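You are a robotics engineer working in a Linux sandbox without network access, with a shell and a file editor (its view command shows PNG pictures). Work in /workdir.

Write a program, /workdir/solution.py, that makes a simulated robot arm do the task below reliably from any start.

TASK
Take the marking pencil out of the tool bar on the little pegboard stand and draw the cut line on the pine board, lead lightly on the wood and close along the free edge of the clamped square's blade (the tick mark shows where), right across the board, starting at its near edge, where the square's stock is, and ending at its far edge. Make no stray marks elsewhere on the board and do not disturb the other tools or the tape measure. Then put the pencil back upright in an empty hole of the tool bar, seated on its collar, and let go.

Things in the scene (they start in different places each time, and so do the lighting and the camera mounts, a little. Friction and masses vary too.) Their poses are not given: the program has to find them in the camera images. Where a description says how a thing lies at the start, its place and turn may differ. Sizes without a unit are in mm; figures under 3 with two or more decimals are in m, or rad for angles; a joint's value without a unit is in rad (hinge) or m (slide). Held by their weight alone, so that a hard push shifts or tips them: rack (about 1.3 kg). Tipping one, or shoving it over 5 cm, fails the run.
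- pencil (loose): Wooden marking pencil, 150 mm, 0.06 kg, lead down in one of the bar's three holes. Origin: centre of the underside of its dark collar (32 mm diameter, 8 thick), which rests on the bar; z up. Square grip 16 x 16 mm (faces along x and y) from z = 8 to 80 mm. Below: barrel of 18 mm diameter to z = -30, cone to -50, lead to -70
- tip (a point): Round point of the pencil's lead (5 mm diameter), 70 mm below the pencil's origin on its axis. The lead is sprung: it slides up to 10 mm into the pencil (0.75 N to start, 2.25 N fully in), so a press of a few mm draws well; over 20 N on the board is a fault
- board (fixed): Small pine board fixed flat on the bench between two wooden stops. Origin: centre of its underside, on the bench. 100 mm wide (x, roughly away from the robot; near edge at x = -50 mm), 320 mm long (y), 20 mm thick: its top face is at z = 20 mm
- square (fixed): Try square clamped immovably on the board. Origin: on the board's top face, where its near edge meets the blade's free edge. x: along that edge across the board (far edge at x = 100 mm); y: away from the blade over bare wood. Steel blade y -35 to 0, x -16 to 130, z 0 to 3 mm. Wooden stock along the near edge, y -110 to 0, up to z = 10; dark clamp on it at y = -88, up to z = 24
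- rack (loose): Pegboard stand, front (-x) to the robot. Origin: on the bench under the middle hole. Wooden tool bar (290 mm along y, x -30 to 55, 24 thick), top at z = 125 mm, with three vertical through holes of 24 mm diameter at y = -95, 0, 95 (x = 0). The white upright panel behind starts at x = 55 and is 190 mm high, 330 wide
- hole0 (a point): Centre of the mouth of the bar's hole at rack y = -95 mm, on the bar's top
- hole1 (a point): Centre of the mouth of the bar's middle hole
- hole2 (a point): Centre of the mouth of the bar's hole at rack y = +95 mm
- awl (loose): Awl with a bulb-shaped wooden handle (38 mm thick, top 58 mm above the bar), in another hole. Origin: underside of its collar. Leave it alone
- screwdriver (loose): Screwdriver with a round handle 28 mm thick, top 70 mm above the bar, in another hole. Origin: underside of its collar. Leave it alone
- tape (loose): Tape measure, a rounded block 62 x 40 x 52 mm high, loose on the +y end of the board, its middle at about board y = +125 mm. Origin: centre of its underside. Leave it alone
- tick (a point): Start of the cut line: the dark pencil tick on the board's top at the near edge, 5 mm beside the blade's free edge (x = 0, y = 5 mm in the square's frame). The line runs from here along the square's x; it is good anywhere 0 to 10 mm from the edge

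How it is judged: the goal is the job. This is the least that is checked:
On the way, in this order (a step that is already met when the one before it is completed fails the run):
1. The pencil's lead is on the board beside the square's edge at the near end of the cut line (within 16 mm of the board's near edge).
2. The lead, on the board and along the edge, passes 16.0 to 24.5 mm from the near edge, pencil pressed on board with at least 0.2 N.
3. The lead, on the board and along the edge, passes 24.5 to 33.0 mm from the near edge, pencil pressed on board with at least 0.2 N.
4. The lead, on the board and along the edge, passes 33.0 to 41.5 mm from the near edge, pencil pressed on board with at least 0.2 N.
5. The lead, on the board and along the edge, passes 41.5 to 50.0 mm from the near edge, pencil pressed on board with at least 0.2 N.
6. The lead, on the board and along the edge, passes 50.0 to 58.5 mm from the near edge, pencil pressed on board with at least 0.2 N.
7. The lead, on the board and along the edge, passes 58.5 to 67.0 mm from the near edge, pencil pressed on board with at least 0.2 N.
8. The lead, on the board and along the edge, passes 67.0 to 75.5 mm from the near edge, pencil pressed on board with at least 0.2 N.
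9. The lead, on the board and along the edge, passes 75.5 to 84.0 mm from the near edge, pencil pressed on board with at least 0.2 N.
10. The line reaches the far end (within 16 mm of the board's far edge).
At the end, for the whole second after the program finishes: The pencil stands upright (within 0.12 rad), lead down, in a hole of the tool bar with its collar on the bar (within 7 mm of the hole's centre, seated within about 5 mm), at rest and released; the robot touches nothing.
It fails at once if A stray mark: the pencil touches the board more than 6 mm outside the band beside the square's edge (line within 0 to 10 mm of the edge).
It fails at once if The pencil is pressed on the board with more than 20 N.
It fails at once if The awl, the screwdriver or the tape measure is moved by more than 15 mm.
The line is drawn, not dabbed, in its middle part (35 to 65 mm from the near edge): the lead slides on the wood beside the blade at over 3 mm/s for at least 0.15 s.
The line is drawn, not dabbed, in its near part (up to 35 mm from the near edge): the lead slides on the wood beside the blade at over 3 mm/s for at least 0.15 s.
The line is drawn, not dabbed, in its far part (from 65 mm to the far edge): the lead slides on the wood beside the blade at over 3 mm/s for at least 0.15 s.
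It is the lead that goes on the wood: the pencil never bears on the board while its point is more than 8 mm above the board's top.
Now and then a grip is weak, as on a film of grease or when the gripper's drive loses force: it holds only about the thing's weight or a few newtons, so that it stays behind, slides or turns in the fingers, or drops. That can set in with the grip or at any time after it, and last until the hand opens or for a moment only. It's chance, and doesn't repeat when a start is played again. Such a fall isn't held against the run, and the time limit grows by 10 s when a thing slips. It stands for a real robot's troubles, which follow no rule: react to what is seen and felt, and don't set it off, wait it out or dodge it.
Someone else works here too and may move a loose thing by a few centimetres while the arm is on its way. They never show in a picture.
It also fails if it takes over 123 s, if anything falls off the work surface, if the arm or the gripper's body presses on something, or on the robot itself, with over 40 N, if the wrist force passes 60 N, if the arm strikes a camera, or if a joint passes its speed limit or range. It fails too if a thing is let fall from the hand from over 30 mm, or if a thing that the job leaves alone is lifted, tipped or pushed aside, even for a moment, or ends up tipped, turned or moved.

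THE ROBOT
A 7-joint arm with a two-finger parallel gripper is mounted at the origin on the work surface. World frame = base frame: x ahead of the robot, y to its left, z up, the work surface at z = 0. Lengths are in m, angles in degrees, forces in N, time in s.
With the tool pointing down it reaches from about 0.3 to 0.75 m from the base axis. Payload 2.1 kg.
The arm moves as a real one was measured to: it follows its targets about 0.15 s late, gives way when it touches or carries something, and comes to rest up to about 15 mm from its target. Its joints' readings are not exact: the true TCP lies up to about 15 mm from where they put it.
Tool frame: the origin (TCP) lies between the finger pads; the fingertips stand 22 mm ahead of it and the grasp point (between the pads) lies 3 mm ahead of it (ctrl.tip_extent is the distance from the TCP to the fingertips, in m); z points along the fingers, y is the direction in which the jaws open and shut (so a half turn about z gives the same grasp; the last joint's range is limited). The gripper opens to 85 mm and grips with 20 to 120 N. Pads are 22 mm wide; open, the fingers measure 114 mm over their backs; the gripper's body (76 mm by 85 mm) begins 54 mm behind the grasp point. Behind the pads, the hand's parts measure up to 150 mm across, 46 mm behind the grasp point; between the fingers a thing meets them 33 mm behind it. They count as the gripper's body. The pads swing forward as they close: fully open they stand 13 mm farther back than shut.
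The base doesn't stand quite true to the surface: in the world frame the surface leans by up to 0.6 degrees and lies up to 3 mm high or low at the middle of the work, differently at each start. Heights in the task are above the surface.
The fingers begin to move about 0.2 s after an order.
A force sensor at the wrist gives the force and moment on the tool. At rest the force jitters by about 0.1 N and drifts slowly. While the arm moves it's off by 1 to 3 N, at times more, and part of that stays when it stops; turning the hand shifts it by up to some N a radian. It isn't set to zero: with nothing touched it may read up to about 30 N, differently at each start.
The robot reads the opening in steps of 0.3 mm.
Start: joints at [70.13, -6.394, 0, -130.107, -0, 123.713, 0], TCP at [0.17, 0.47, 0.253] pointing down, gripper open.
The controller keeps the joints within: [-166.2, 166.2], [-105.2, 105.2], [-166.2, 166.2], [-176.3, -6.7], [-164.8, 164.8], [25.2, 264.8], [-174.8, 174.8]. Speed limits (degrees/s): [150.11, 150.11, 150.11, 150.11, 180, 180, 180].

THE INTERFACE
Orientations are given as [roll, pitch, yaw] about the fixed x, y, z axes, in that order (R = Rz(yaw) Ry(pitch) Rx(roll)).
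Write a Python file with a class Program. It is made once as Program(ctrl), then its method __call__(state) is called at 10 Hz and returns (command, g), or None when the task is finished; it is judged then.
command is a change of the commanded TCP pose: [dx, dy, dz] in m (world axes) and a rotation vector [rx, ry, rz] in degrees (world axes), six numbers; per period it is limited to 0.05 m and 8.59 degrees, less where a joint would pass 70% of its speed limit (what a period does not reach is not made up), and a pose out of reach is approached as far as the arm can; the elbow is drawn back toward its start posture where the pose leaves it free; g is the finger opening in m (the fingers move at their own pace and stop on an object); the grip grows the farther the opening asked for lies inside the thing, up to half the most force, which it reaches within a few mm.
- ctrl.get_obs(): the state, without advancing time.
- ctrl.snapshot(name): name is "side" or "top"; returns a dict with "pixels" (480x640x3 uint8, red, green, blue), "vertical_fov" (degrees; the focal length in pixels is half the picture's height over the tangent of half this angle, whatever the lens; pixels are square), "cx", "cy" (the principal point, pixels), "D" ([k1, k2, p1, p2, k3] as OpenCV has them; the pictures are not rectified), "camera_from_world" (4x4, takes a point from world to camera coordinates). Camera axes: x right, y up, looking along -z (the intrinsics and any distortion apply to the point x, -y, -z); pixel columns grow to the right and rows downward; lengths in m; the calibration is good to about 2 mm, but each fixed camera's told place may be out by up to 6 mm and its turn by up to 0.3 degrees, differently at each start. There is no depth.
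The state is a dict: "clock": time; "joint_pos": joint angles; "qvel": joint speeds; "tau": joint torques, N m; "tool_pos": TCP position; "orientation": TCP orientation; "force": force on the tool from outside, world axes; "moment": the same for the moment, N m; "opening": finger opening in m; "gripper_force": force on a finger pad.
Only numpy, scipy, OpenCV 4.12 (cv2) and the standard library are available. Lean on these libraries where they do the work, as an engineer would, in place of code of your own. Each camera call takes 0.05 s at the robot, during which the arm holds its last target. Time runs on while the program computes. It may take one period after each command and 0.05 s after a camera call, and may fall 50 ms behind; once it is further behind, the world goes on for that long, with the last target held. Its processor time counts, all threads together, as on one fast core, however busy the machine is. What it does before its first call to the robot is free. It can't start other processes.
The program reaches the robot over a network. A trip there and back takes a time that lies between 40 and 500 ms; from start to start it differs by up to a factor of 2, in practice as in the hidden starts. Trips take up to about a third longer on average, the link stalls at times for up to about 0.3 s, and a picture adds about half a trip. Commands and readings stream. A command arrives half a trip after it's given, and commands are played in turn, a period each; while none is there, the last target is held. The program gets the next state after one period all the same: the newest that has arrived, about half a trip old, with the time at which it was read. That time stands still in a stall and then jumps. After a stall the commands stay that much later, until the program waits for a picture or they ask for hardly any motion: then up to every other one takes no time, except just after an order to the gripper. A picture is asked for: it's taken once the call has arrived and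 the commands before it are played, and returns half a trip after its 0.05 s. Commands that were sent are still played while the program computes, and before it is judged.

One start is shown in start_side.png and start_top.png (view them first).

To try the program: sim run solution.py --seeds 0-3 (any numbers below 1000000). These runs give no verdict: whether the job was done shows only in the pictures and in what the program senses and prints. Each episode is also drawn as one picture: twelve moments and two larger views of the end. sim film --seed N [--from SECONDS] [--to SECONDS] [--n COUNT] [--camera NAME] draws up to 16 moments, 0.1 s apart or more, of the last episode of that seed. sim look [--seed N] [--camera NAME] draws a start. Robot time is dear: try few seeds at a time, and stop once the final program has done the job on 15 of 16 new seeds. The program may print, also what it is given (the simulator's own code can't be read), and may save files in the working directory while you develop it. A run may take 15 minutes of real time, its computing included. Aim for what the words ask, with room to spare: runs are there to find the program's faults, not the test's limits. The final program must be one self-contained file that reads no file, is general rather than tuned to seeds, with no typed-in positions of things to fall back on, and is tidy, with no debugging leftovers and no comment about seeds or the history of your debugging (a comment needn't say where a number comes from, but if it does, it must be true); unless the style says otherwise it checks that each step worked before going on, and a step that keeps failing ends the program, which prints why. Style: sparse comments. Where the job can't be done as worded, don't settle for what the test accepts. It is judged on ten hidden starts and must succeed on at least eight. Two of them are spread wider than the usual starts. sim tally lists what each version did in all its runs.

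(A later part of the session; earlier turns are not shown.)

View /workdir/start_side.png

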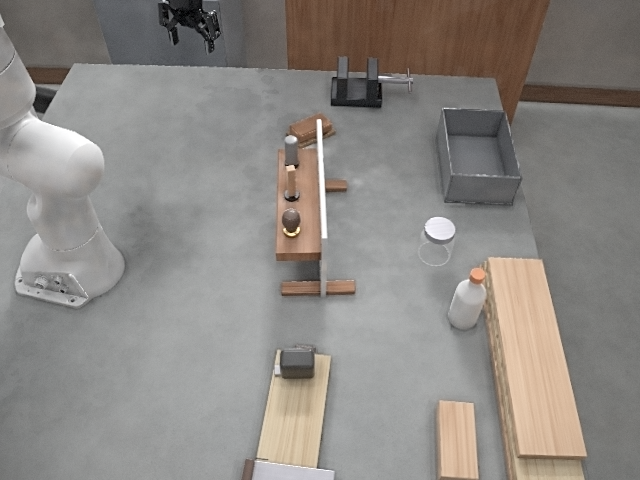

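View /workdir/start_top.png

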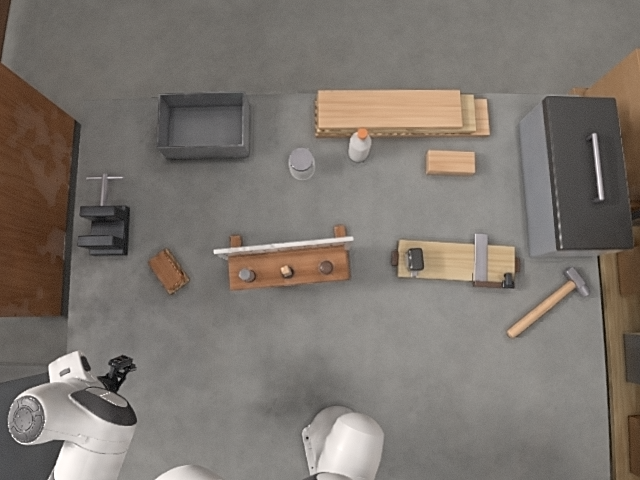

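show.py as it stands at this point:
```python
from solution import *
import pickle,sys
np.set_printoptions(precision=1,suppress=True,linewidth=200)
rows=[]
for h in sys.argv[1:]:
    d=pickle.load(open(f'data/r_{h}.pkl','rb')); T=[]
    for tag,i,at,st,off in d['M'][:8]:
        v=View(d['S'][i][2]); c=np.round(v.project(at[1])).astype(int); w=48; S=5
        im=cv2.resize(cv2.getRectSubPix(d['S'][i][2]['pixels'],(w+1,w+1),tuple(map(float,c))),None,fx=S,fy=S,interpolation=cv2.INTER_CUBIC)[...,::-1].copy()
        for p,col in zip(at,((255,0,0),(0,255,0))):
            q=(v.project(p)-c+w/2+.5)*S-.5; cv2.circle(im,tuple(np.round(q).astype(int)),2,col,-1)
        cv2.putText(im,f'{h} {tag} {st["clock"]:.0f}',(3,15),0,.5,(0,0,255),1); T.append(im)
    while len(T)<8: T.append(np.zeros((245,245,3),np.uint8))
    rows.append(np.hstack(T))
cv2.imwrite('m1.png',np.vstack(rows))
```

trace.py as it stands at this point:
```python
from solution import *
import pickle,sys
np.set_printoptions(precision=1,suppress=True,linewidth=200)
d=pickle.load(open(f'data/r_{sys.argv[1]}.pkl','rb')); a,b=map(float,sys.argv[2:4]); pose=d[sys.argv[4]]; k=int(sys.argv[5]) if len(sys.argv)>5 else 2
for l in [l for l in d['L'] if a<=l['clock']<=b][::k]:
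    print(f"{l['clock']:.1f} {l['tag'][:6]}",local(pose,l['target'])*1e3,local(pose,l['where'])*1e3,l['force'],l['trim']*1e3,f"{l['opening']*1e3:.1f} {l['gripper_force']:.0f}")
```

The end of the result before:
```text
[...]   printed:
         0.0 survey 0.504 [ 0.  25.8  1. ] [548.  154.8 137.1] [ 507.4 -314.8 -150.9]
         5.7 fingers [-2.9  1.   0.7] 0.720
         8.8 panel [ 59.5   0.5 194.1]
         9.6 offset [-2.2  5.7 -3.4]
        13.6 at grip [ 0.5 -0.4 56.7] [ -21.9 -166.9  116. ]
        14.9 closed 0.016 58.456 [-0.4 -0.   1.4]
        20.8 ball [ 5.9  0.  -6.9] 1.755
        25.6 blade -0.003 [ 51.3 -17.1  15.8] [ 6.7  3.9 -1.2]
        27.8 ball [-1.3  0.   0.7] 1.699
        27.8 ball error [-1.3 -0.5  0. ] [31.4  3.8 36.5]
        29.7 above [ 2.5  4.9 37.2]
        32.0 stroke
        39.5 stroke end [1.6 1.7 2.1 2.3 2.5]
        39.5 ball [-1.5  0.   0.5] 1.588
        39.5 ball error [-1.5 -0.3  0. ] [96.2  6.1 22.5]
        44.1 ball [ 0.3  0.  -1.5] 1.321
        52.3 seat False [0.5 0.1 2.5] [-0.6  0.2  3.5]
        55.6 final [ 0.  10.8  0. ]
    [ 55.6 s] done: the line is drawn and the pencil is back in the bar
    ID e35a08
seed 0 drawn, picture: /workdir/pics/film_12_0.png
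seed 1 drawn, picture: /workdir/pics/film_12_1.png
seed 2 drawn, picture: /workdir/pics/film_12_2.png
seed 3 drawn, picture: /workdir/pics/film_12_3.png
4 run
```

```bash
cd /workdir; ls data/r_*; python3 show.py daa4d2 e7d12c 0020be e35a08; python3 trace.py e35a08 29 41 square 3;python3 trace.py 0020be 35 45 square 4; python3 trace.py 0020be 76 86 square 3; python3 trace.py daa4d2 44 55 rack 3
```

View /workdir/m1.png

View /workdir/pics/film_12_3.png

```text
data/r_0020be.pkl
data/r_daa4d2.pkl
data/r_e35a08.pkl
data/r_e7d12c.pkl
29.0 ball e [ 3.   4.2 36.7] [16.2  4.5 35.8] [ 3.  -0.7 -0.8] [-2.8  0.9  1.7] 15.3 61
29.3 ball e [ 3.   4.2 36.7] [ 4.9  4.5 36.2] [ 2.3 -0.4 -0. ] [-2.8  0.9  1.7] 15.3 61
29.6 ball e [ 3.   4.2 36.7] [ 2.5  4.9 37.2] [ 2.8 -0.4 -0.6] [-2.8  0.9  1.7] 15.3 61
29.9 above [ 3.   4.2 34.3] [ 2.5  4.6 37.2] [ 3.  -0.5 -0.4] [-2.8  0.9  1.7] 15.3 61
30.2 above [ 3.   4.2 30.7] [ 2.2  4.2 36.9] [ 2.6 -0.7 -0.4] [-2.8  0.9  1.7] 15.3 61
30.5 above [ 3.   4.2 27.1] [ 2.   4.  33.2] [ 2.3 -0.5 -0.9] [-2.5  0.9  1.7] 15.3 61
30.8 above [ 3.   4.2 23.5] [ 2.3  3.9 29.5] [ 2.3 -0.3 -0.3] [-2.3  1.   1.7] 15.3 61
31.1 above [ 3.   4.2 19.9] [ 2.5  4.  25.9] [ 2.7 -0.5 -0.4] [-2.1  1.   1.7] 15.3 61
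31.4 above [ 3.   4.2 17.7] [ 2.7  4.  22.7] [ 2.3 -0.3 -0.4] [-2.1  1.1  1.7] 15.3 61
31.7 above [ 3.   4.2 17.7] [ 2.8  3.7 20.3] [ 2.1 -0.7  0.8] [-2.1  1.1  1.7] 15.3 61
32.0 stroke [ 3.4  4.2 17.7] [ 2.9  3.5 19.3] [ 2.2 -0.6  0.8] [-2.1  1.1  1.7] 15.3 61
32.3 stroke [ 6.8  4.2 17.7] [ 2.9  3.5 19.3] [ 2.  -0.4  0.8] [-2.1  1.1  1.7] 15.3 61
32.6 stroke [11.   4.2 17.7] [ 3.2  4.  19.3] [ 2.  -1.2  0.7] [-2.1  1.1  1.7] 15.3 61
32.9 stroke [15.2  4.2 17.7] [ 7.6  5.2 19.7] [ 1.9 -0.5  0.7] [-2.1  0.9  1.1] 15.3 61
33.2 stroke [19.4  4.2 17.7] [12.4  4.8 19.3] [ 1.7 -0.4  0.4] [-2.1  0.7  0.7] 15.3 61
33.5 stroke [23.6  4.2 17.7] [17.   3.9 19. ] [ 1.4 -0.4  1.1] [-2.1  0.7  0.3] 15.3 61
33.8 stroke [27.8  4.2 17.7] [21.1  3.1 18.8] [ 1.8 -0.1  0.8] [-2.1  0.9 -0. ] 15.3 61
34.1 stroke [32.   4.2 17.7] [25.2  2.7 18.6] [ 2.1 -0.4  0.8] [-2.   1.3 -0.3] 15.3 61
34.4 stroke [36.2  4.2 17.7] [29.2  2.7 18.4] [ 1.5 -0.6  1. ] [-2.   1.7 -0.5] 15.3 61
34.7 stroke [40.4  4.2 17.7] [33.6  2.9 18.1] [ 1.8 -0.5  0.9] [-1.9  2.1 -0.6] 15.3 61
35.0 stroke [44.6  4.2 17.7] [37.7  3.1 18. ] [ 1.8 -0.3  0.9] [-1.9  2.4 -0.7] 15.3 61
35.3 stroke [48.8  4.2 17.7] [42.   3.3 17.8] [ 1.4 -0.5  1.4] [-1.8  2.7 -0.7] 15.3 61
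35.6 stroke [53.   4.2 17.7] [46.2  3.7 17.8] [ 1.4 -0.6  1.1] [-1.8  2.9 -0.8] 15.3 61
35.9 stroke [57.2  4.2 17.7] [50.4  4.1 17.8] [ 1.7 -0.1  1.2] [-1.8  3.  -0.8] 15.3 61
36.2 stroke [61.4  4.2 17.7] [54.4  4.4 17.8] [ 1.7 -0.1  1.3] [-1.8  2.9 -0.8] 15.3 61
36.5 stroke [65.6  4.2 17.7] [58.6  4.6 17.8] [ 1.4 -0.9  1.4] [-1.8  2.9 -0.8] 15.3 61
36.8 stroke [69.8  4.2 17.7] [63.   4.7 17.7] [ 1.5 -0.5  1.2] [-1.8  2.7 -0.8] 15.3 61
37.1 stroke [74.   4.2 17.7] [67.1  4.8 17.7] [ 2.  -0.6  1.3] [-1.8  2.6 -0.8] 15.3 61
37.4 stroke [78.2  4.2 17.7] [71.3  4.9 17.7] [ 2.1 -0.4  1.4] [-1.9  2.4 -0.8] 15.3 61
37.7 stroke [82.4  4.2 17.7] [75.5  4.9 17.7] [ 1.8 -0.7  1. ] [-1.9  2.2 -0.8] 15.3 61
38.0 stroke [86.6  4.2 17.7] [79.7  5.  17.7] [ 1.6 -0.4  1.2] [-1.9  2.  -0.8] 15.3 61
38.3 stroke [90.8  4.2 17.7] [83.9  5.  17.7] [ 1.8 -0.5  1.6] [-1.9  1.9 -0.8] 15.3 61
38.6 stroke [95.   4.2 17.7] [88.1  4.9 17.6] [ 1.7 -0.5  1.3] [-2.   1.7 -0.8] 15.3 61
38.9 stroke [97.   4.2 17.7] [92.3  4.9 17.6] [ 1.1 -0.4  1.5] [-2.   1.5 -0.7] 15.3 61
39.2 stroke [97.   4.2 17.7] [96.4  4.9 17.6] [ 1.8 -0.6  1.8] [-2.   1.5 -0.7] 15.3 61
39.5 ball e [97.   4.2 19. ] [97.8  4.8 17.3] [ 1.8 -0.3  1.4] [-2.   1.5 -0.7] 15.3 61
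40.2 ball e [97.   4.2 30.2] [97.8  4.9 17.4] [ 1.7 -0.4  1.6] [-2.   1.5 -0.7] 15.3 61
40.5 ball e [92.5  0.  43.8] [94.7  0.7 22.2] [ 1.6 -0.2  0.5] [-2.   1.5 -0.7] 15.3 61
40.8 ball e [94.1  3.1 86.3] [95.4  0.7 35.1] [ 2.3 -0.3 -0.2] [-2.   1.5 -0.7] 15.3 61
35.1 above [ 3.   4.8 17.6] [ 2.5  4.8 25.8] [-1.1 -2.2 -7.6] [-2.6  0.6  1.6] 15.6 66
35.4 above [ 3.   4.8 17.6] [ 2.8  4.9 21.7] [-1.1 -1.9 -6.6] [-2.6  0.6  1.6] 15.6 66
35.9 above [ 3.   4.8 17.6] [ 2.9  4.7 19.4] [-0.9 -2.1 -5.8] [-2.6  0.6  1.6] 15.6 66
36.3 stroke [ 6.8  4.8 17.6] [ 2.9  4.7 19.4] [-1.  -2.1 -6. ] [-2.6  0.6  1.6] 15.6 66
36.7 stroke [12.4  4.8 17.6] [ 2.9  4.7 19.4] [-1.  -2.1 -6.1] [-2.6  0.6  1.6] 15.6 66
37.0 stroke [18.   4.8 17.6] [ 7.5  4.9 19.8] [-1.1 -1.5 -6.1] [-2.6  0.6  1. ] 15.6 66
37.5 stroke [23.6  4.8 17.6] [14.4  4.5 19.5] [-1.4 -1.9 -6.5] [-2.6  0.7  0.3] 15.6 66
37.9 stroke [29.2  4.8 17.6] [20.   3.9 18.9] [-1.3 -2.1 -5.8] [-2.6  0.9 -0.3] 15.6 66
38.3 stroke [34.8  4.8 17.6] [23.9  3.5 18.6] [-1.9 -2.3 -6. ] [-2.5  1.3 -0.7] 15.6 66
38.7 stroke [40.4  4.8 17.6] [29.5  3.1 18.1] [-1.5 -1.6 -6.2] [-2.4  1.9 -1. ] 15.6 66
39.1 stroke [46.   4.8 17.6] [35.1  3.3 17.9] [-1.7 -2.  -6. ] [-2.2  2.5 -1.1] 15.6 66
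39.4 stroke [51.6  4.8 17.6] [40.2  3.7 17.7] [-1.2 -1.9 -6. ] [-2.1  3.  -1.2] 15.6 66
39.9 stroke [57.2  4.8 17.6] [45.9  4.2 17.6] [-1.6 -1.8 -6.1] [-2.1  3.2 -1.3] 15.6 66
40.2 stroke [62.8  4.8 17.6] [51.5  4.6 17.6] [-1.3 -2.  -5.8] [-2.1  3.4 -1.3] 15.6 66
40.6 stroke [68.4  4.8 17.6] [57.1  4.9 17.6] [-1.6 -1.6 -5.9] [-2.1  3.4 -1.3] 15.6 66
41.0 stroke [74.   4.8 17.6] [62.5  5.1 17.6] [-1.8 -2.2 -5.8] [-2.1  3.3 -1.3] 15.6 66
41.5 stroke [79.6  4.8 17.6] [68.5  5.2 17.6] [-1.6 -1.7 -6.2] [-2.1  3.2 -1.3] 15.6 66
41.8 stroke [85.2  4.8 17.6] [73.5  5.4 17.6] [-1.8 -2.2 -6.1] [-2.1  3.  -1.3] 15.6 66
42.3 stroke [90.8  4.8 17.6] [79.5  5.6 17.7] [-1.3 -2.3 -5.5] [-2.2  2.8 -1.3] 15.6 66
42.7 stroke [96.4  4.8 17.6] [85.   5.7 17.7] [-1.7 -2.4 -5.7] [-2.2  2.5 -1.4] 15.6 66
43.1 stroke [97.   4.8 17.6] [90.5  5.6 17.7] [-1.6 -1.8 -5.6] [-2.3  2.4 -1.4] 15.6 66
43.5 stroke [97.   4.8 17.6] [95.8  5.3 17.6] [-1.5 -1.3 -5.7] [-2.3  2.4 -1.4] 15.6 66
43.8 ball e [97.1  4.8 18.8] [96.9  5.2 17.4] [-1.5 -1.7 -5.6] [-2.3  2.4 -1.4] 15.6 66
44.9 ball e [97.1  4.8 34.8] [97.   5.3 17.5] [-1.6 -2.  -5.7] [-2.3  2.4 -1.4] 15.6 66
76.1 closed [ 48.3 -45.   74.5] [ 47.3 -45.3  71.4] [-0.8 -1.9 -7.4] [-3.9 -1.   1.4] 15.9 13
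76.4 closed [ 48.3 -45.   74.5] [ 47.6 -43.7  70.6] [-0.6 -1.8 -7.3] [-3.9 -1.   1.4] 15.9 13
76.7 ball [ 56.1 -42.7  74.8] [ 56.7 -41.1  71.7] [-1.  -2.  -7.5] [-3.9 -1.   1.4] 15.9 13
77.6 ball [ 50.9 -41.3  68.6] [ 57.4 -41.   71.4] [-0.9 -2.  -7.5] [-3.9 -1.   1.4] 15.9 13
77.9 ball [ 48.3 -40.1  64.7] [ 57.4 -41.9  71.5] [-0.8 -1.9 -7.6] [-3.9 -1.   1.4] 15.9 13
78.2 ball [ 48.6 -36.6  57.7] [ 52.8 -44.4  69.8] [-0.7 -2.  -7. ] [-3.9 -1.   1.4] 15.9 13
78.5 ball [ 49.  -31.8  48.4] [ 48.2 -43.3  64.6] [-0.4 -1.9 -7.4] [-4.  -0.4  1.7] 15.9 13
78.8 ball [ 49.4 -27.   39.1] [ 47.5 -39.   59.7] [-0.9 -1.8 -7. ] [-3.7  0.   1.9] 15.9 13
79.1 ball [ 49.6 -24.4  34. ] [ 47.4 -33.1  50.1] [-0.8 -2.2 -7.4] [-3.3  0.1  2. ] 15.9 13
79.4 ball [ 49.7 -23.   31.4] [ 48.  -27.9  41.1] [-0.6 -2.2 -7.2] [-2.9  0.   2.1] 15.9 13
79.7 ball [ 49.9 -21.5  28.4] [ 48.8 -24.7  34.7] [-0.6 -1.7 -7.7] [-2.7 -0.   2.1] 15.9 13
80.0 ball [ 50.  -20.   25.5] [ 49.2 -23.7  33.6] [-0.6 -2.1 -7.4] [-2.6 -0.1  2. ] 15.9 13
80.3 ball [ 50.1 -18.5  22.6] [ 49.7 -22.1  30.1] [-0.8 -2.3 -7.3] [-2.6 -0.2  2. ] 15.9 13
80.6 ball [ 50.3 -17.   19.6] [ 50.  -20.7  27.4] [-0.5 -2.2 -7.4] [-2.6 -0.2  2. ] 15.9 13
80.8 ball [ 50.4 -15.5  16.7] [ 50.3 -19.7  24.9] [-0.7 -1.9 -6.4] [-2.6 -0.2  2. ] 15.9 13
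81.2 ball [ 50.5 -14.   13.8] [ 50.7 -18.9  23. ] [-0.9 -2.5 -6. ] [-2.8 -0.2  2. ] 15.9 13
81.5 ball [ 50.6 -12.5  10.8] [ 50.9 -17.8  20.5] [-0.7 -2.3 -5.7] [-2.9 -0.1  2. ] 15.9 13
81.8 ball [ 50.8 -11.    7.9] [ 51.2 -16.6  17.9] [-0.8 -2.7 -5.6] [-3.1  0.1  2. ] 15.9 13
82.1 ball [50.9 -9.5  5. ] [ 51.2 -15.   14.8] [-0.9 -2.6 -5.7] [-3.3  0.2  2.1] 15.9 13
82.4 ball [51.  -7.9  2. ] [ 51.2 -13.5  12.2] [-1.  -2.8 -5.3] [-3.5  0.3  2.1] 15.9 13
82.7 ball [51.1 -6.4 -0.9] [ 51.2 -11.9   9.2] [-0.8 -2.6 -5.1] [-3.6  0.4  2.2] 15.3 61
83.0 ball [51.2 -5.4 -2.9] [ 51.3 -10.8   7.3] [-1.3 -2.5 -3.5] [-3.7  0.5  2.2] 15.3 61
83.3 blade [ 50.9 -15.   20. ] [ 51.  -14.9  15.5] [-1.8 -2.8 -1.7] [-3.7  0.5  2.2] 15.3 62
83.6 blade [ 50.9 -15.   33.2] [ 51.  -14.8  15.3] [-1.8 -2.7 -0.2] [-3.7  0.5  2.2] 15.3 62
83.9 blade [ 50.2 -14.2  37.5] [ 52.6 -16.7  21.4] [-0.8 -1.7 -6.3] [-3.7  0.5  2.2] 15.3 61
84.2 blade [43.8 -7.  37.2] [ 52.1 -16.1  33. ] [-0.6 -1.8 -7.6] [-3.7  0.5  2.2] 15.3 61
84.5 blade [35.2  2.5 36.7] [ 52.4 -15.6  39.4] [-0.8 -1.9 -7.6] [-3.7  0.5  2.2] 15.3 61
84.8 blade [33.   4.8 36.6] [ 47.3 -10.2  37.1] [-0.5 -2.3 -8. ] [-3.7  0.5  2.2] 15.3 61
85.1 blade [33.   4.8 36.6] [36.8  1.9 37.3] [-0.6 -1.7 -7.2] [-3.7  0.5  2.2] 15.3 61
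85.4 blade [33.   4.8 36.6] [32.6  4.7 37.4] [-0.7 -1.9 -7.6] [-3.7  0.5  2.2] 15.3 61
44.0 ball e [ -82.9 -262.7  142.5] [ -84.2 -380.3  110.8] [ 3.7  1.5 -7.8] [-2.1  0.4 -0.3] 15.3 59
44.3 ball e [ -80.6 -190.6  150.7] [ -81.6 -335.2  138.3] [ 5.   3.4 -8.7] [-2.1  0.4 -0.3] 15.3 59
44.6 ball e [ -80.  -123.7  160.5] [ -77.2 -256.6  141.1] [ 5.9  2.8 -8.2] [-2.1  0.4 -0.3] 15.3 59
44.9 ball e [-80. -95. 165.] [ -76.  -179.8  151.6] [ 5.   4.6 -8.9] [-2.1  0.4 -0.3] 15.3 59
45.2 ball e [-80. -95. 165.] [ -76.5 -116.2  160.9] [ 3.8  3.6 -8.2] [-2.1  0.4 -0.3] 15.3 59
45.5 ball e [-80. -95. 165.] [-77.8 -94.2 164.4] [ 3.5  3.9 -8.7] [-2.1  0.4 -0.3] 15.3 59
45.8 ball e [-80. -95. 165.] [-78.1 -95.3 164.4] [ 3.9  3.7 -8.6] [-2.1  0.4 -0.3] 15.3 59
46.6 ball [-69.3 -95.  164.5] [-80.3 -94.5 167. ] [ 3.9  3.6 -8.9] [-2.1  0.4 -0.3] 15.3 59
46.9 ball [-39.3 -95.  159.2] [-80.4 -94.5 167. ] [ 4.   4.  -8.6] [-2.1  0.4 -0.3] 15.3 59
47.2 ball [-10.6 -95.  152.2] [-66.5 -93.3 163.7] [ 4.   3.7 -9.8] [-2.1  0.4 -0.3] 15.3 59
47.5 ball [  0.  -95.  142.2] [-33.4 -92.8 157.3] [ 3.7  3.2 -9.2] [-2.1  0.4 -0.3] 15.3 59
47.8 ball [  0. -95. 140.] [ -7.4 -92.4 148. ] [ 4.9  3.9 -8.9] [-2.1  0.4 -0.3] 15.3 59
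48.1 ball [  0. -95. 140.] [ -0.3 -92.  137.5] [ 4.1  3.7 -9.5] [-2.1  0.4 -0.3] 15.3 59
48.4 ball [  0. -95. 140.] [  0.2 -92.3 137. ] [ 3.7  3.9 -8.7] [-2.1  0.1 -0. ] 15.3 59
48.7 ball [  0. -95. 140.] [  0.2 -92.6 137. ] [ 3.8  3.6 -8.5] [-1.9 -0.5  0.7] 15.3 59
49.0 ball [  0. -95. 140.] [  0.2 -93.1 136.9] [ 4.1  3.7 -8.7] [-1.9 -1.   1.4] 15.3 59
49.3 ball [  0. -95. 140.] [  1.6 -94.2 138.2] [ 4.   4.1 -8.4] [-2.  -1.3  2. ] 15.3 59
49.6 ball [  0. -95. 140.] [  2.4 -95.1 140.1] [ 3.9  4.  -8.8] [-2.5 -1.5  2.1] 15.3 59
49.9 ball [  0.  -95.  139.4] [  2.1 -95.6 140.8] [ 4.   3.8 -9. ] [-2.9 -1.5  2. ] 15.3 59
50.7 ball [  0.  -95.  133.8] [  2.1 -95.8 141. ] [ 4.   3.9 -8.8] [-2.9 -1.5  2. ] 15.3 59
51.0 ball [  0.  -95.  126.3] [  1.  -96.1 139.9] [ 4.   3.7 -8.9] [-2.9 -1.5  2. ] 15.3 59
51.3 ball [  0. -95. 120.] [ -0.6 -96.2 136.6] [ 4.2  3.6 -8.2] [-2.9 -1.4  2. ] 15.3 59
51.6 ball [  0.  -95.  114.7] [ -0.5 -96.3 128.1] [ 4.2  4.  -8.8] [-2.8 -1.   2. ] 15.3 59
51.9 ball [  0.  -95.  104.3] [ -0.5 -96.3 121.2] [ 3.5  3.9 -9.2] [-2.8 -0.6  2. ] 15.3 59
52.2 ball [  0.  -95.   93.8] [ -0.4 -95.8 117.2] [ 4.1  4.1 -8.5] [-2.7 -0.4  2. ] 15.3 59
52.5 ball [  0.  -95.   83.3] [ -0.5 -95.3 105.7] [ 4.   3.2 -8.7] [-2.6 -0.3  2. ] 15.3 59
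52.8 ball [  0.  -95.   72.8] [ -0.3 -95.   95.9] [ 4.2  3.8 -8.6] [-2.6 -0.2  2. ] 15.3 59
53.1 ball [  0.  -95.   65.5] [ -0.2 -94.8  85.4] [ 3.6  3.9 -8.3] [-2.5 -0.2  2. ] 15.3 59
53.4 ball [  0.  -95.   63.3] [ -0.2 -94.7  74.6] [ 3.7  4.  -8.2] [-2.4 -0.3  2. ] 15.3 59
53.7 ball [  0.  -95.   60.3] [  0.1 -94.7  65.6] [ 3.9  3.9 -9.2] [-2.4 -0.4  2. ] 15.3 59
54.0 ball [  0.  -95.   57.3] [  0.4 -94.9  65. ] [ 3.8  3.7 -8.5] [-2.4 -0.4  2. ] 15.3 59
54.3 ball [  0.  -95.   54.3] [  0.2 -95.1  61.6] [ 4.   3.8 -8.6] [-2.5 -0.4  2. ] 15.3 59
54.6 ball [  0.5 -95.1  59.9] [  0.5 -95.1  59.9] [ 3.4  3.7 -6.6] [-2.5 -0.4  2. ] 15.3 59
54.9 seat [  0.5 -95.1 181.6] [ -0.1 -94.9 181.5] [ 2.9  3.7 -3.4] [-2.5 -0.4  2. ] 15.3 59
```

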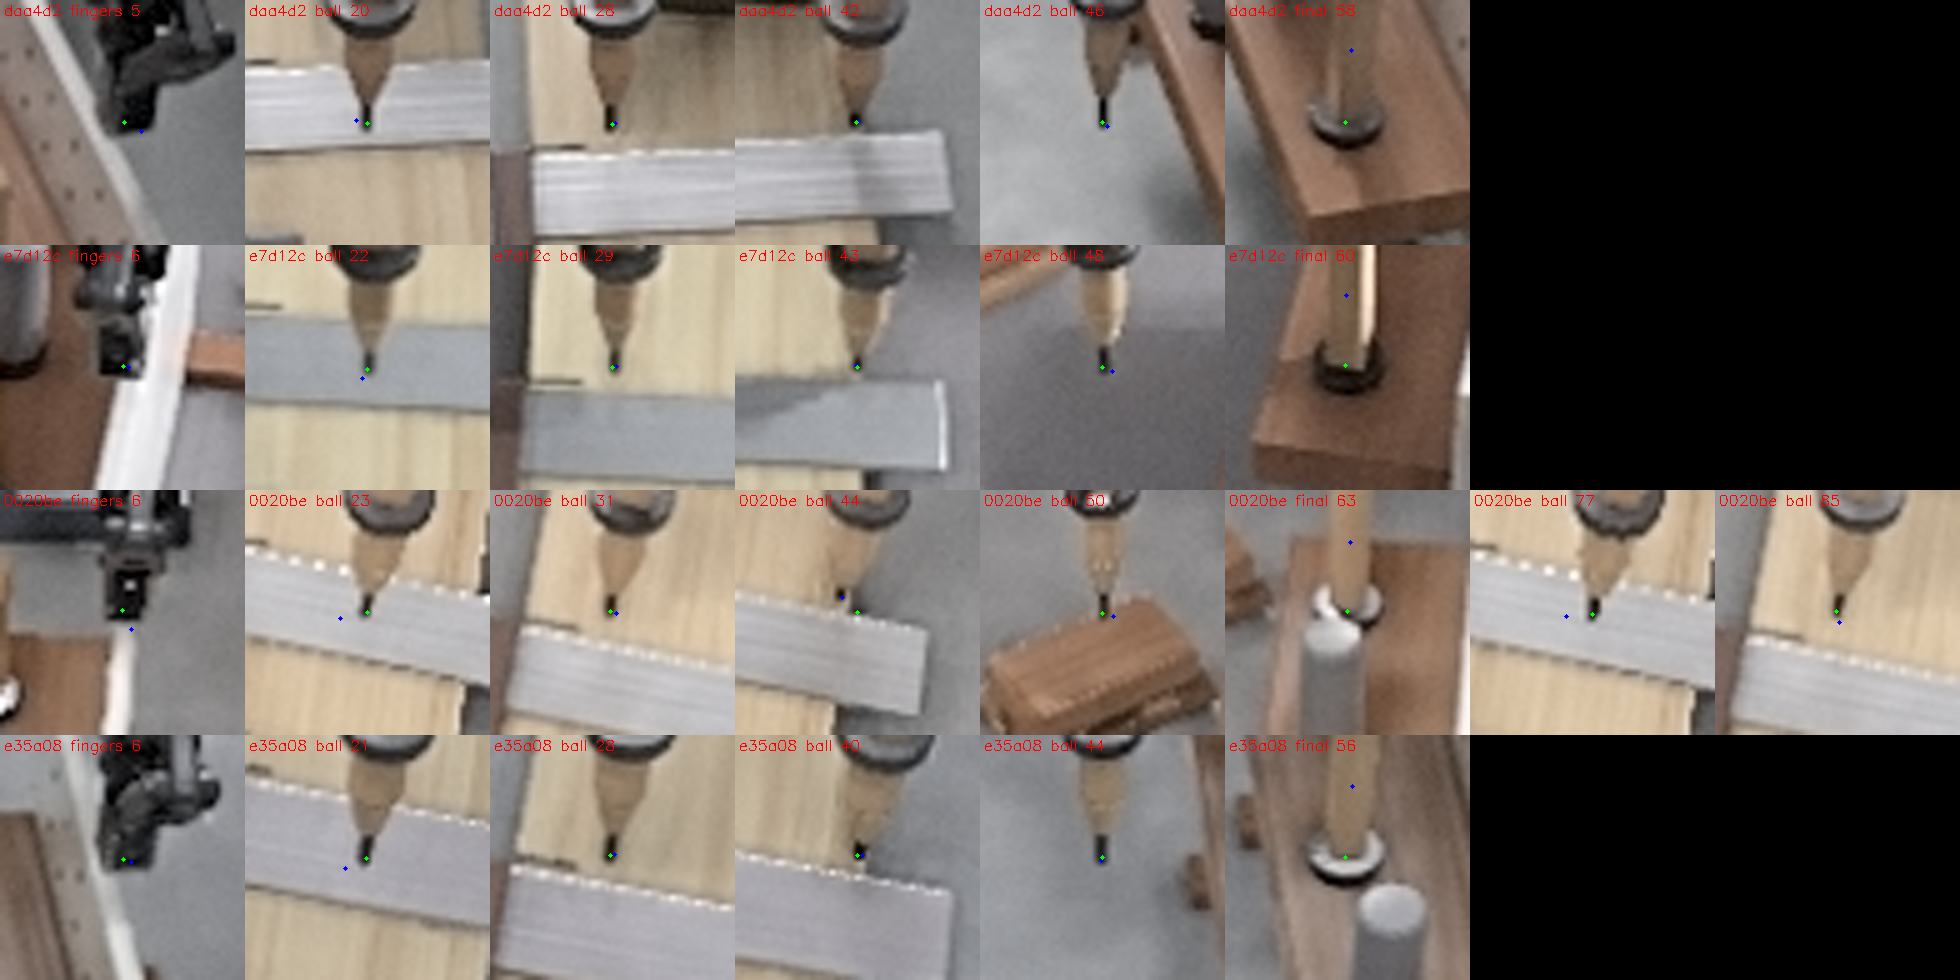

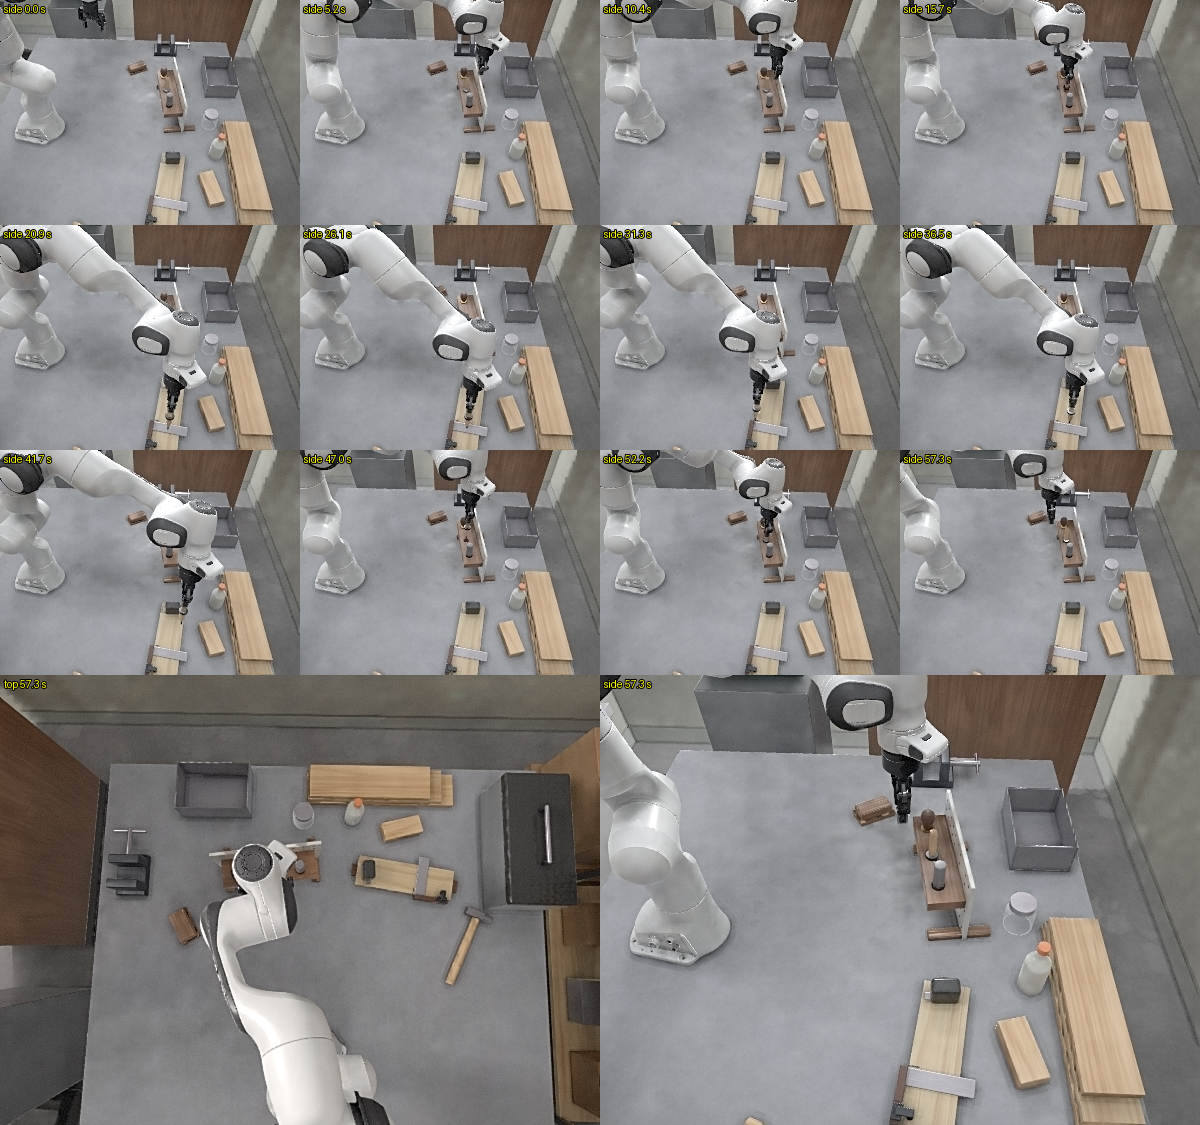

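```bash
cd /workdir; cat > exp1.py <<'E'

_P2=Program
class Program(_P2):
    def run(s):
        a=s.arm; s.survey()
        yield from s.pick()
        yield from a.slide(s.at_hole(-BALL_DROP+0.001),0.05); yield from a.rest()
        for g in np.r_[.010,.012,.013,np.arange(.014,.0166,.0002)]:
            a.grip=g; yield from a.wait(.7); print(round(g*1e3,2),round(a.state['opening']*1e3,2),round(a.state['gripper_force'],2))
        a.grip=0; yield from a.wait(1)
        yield from a.slide(s.at_hole(0.04),0.07)
        p=s.at_hole(0,-.13); p[2]=0.004
        yield from a.travel(s.at_hole(.04,-.13),p+.03*Z,p,R=turn(X,.1)@turn(Y,.25)@a.R,speed=.15); yield from a.rest()
        yield from s.release(); yield from a.wait(.5)
        yield from s.stand_clear(); s.look('top'); s.look()
E
cat solution.py devtail.py exp1.py > dev.py; sim run dev.py --seeds 4
```

```text
seed 4: ran (17.69 s, 0.58 s of it while the program computed)
  peaks (forces smoothed over 0.04 s; joint_speed as a share of its limit): {'wrist_N': 7.35, 'joint_speed': 0.32}
  printed:
         0.0 survey 0.509 [ 0.   1.4 20.6] [ 563.8  158.3 -109.1] [ 562.2 -281.8 -143.9]
         5.2 fingers [-10.5   2.2   1.4] 0.800
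         8.2 panel [ 61.3 101.5 197.7]
         9.1 offset [-9.7 11.8 -6.3]
        13.4 at grip [ 0.8 -0.  56.7] [109.6 121.1 145.3]
        14.7 closed 0.015 59.125 [-0.2 -0.2  1.7]
    Traceback (most recent call last):
      File "/workdir/dev.py", line 794, in __call__
        try: r=super().__call__(st)
               ~~~~~~~~~~~~~~~~^^^^
      File "/workdir/dev.py", line 459, in __call__
        return next(self.job, None)
      File "/workdir/dev.py", line 809, in run
        yield from s.pick()
      File "/workdir/dev.py", line 600, in pick
        yield from arm.travel(self.at_hole(0.045), speed=0.12)
      File "/workdir/dev.py", line 402, in travel
        yield from self.step(row[:3], turn(spin, row[3]) @ R0)
      File "/workdir/dev.py", line 377, in step
        raise Dropped
    program.Dropped
    
    ID a51396
seed 4 drawn, picture: /workdir/pics/film_13_4.png
1 run
```

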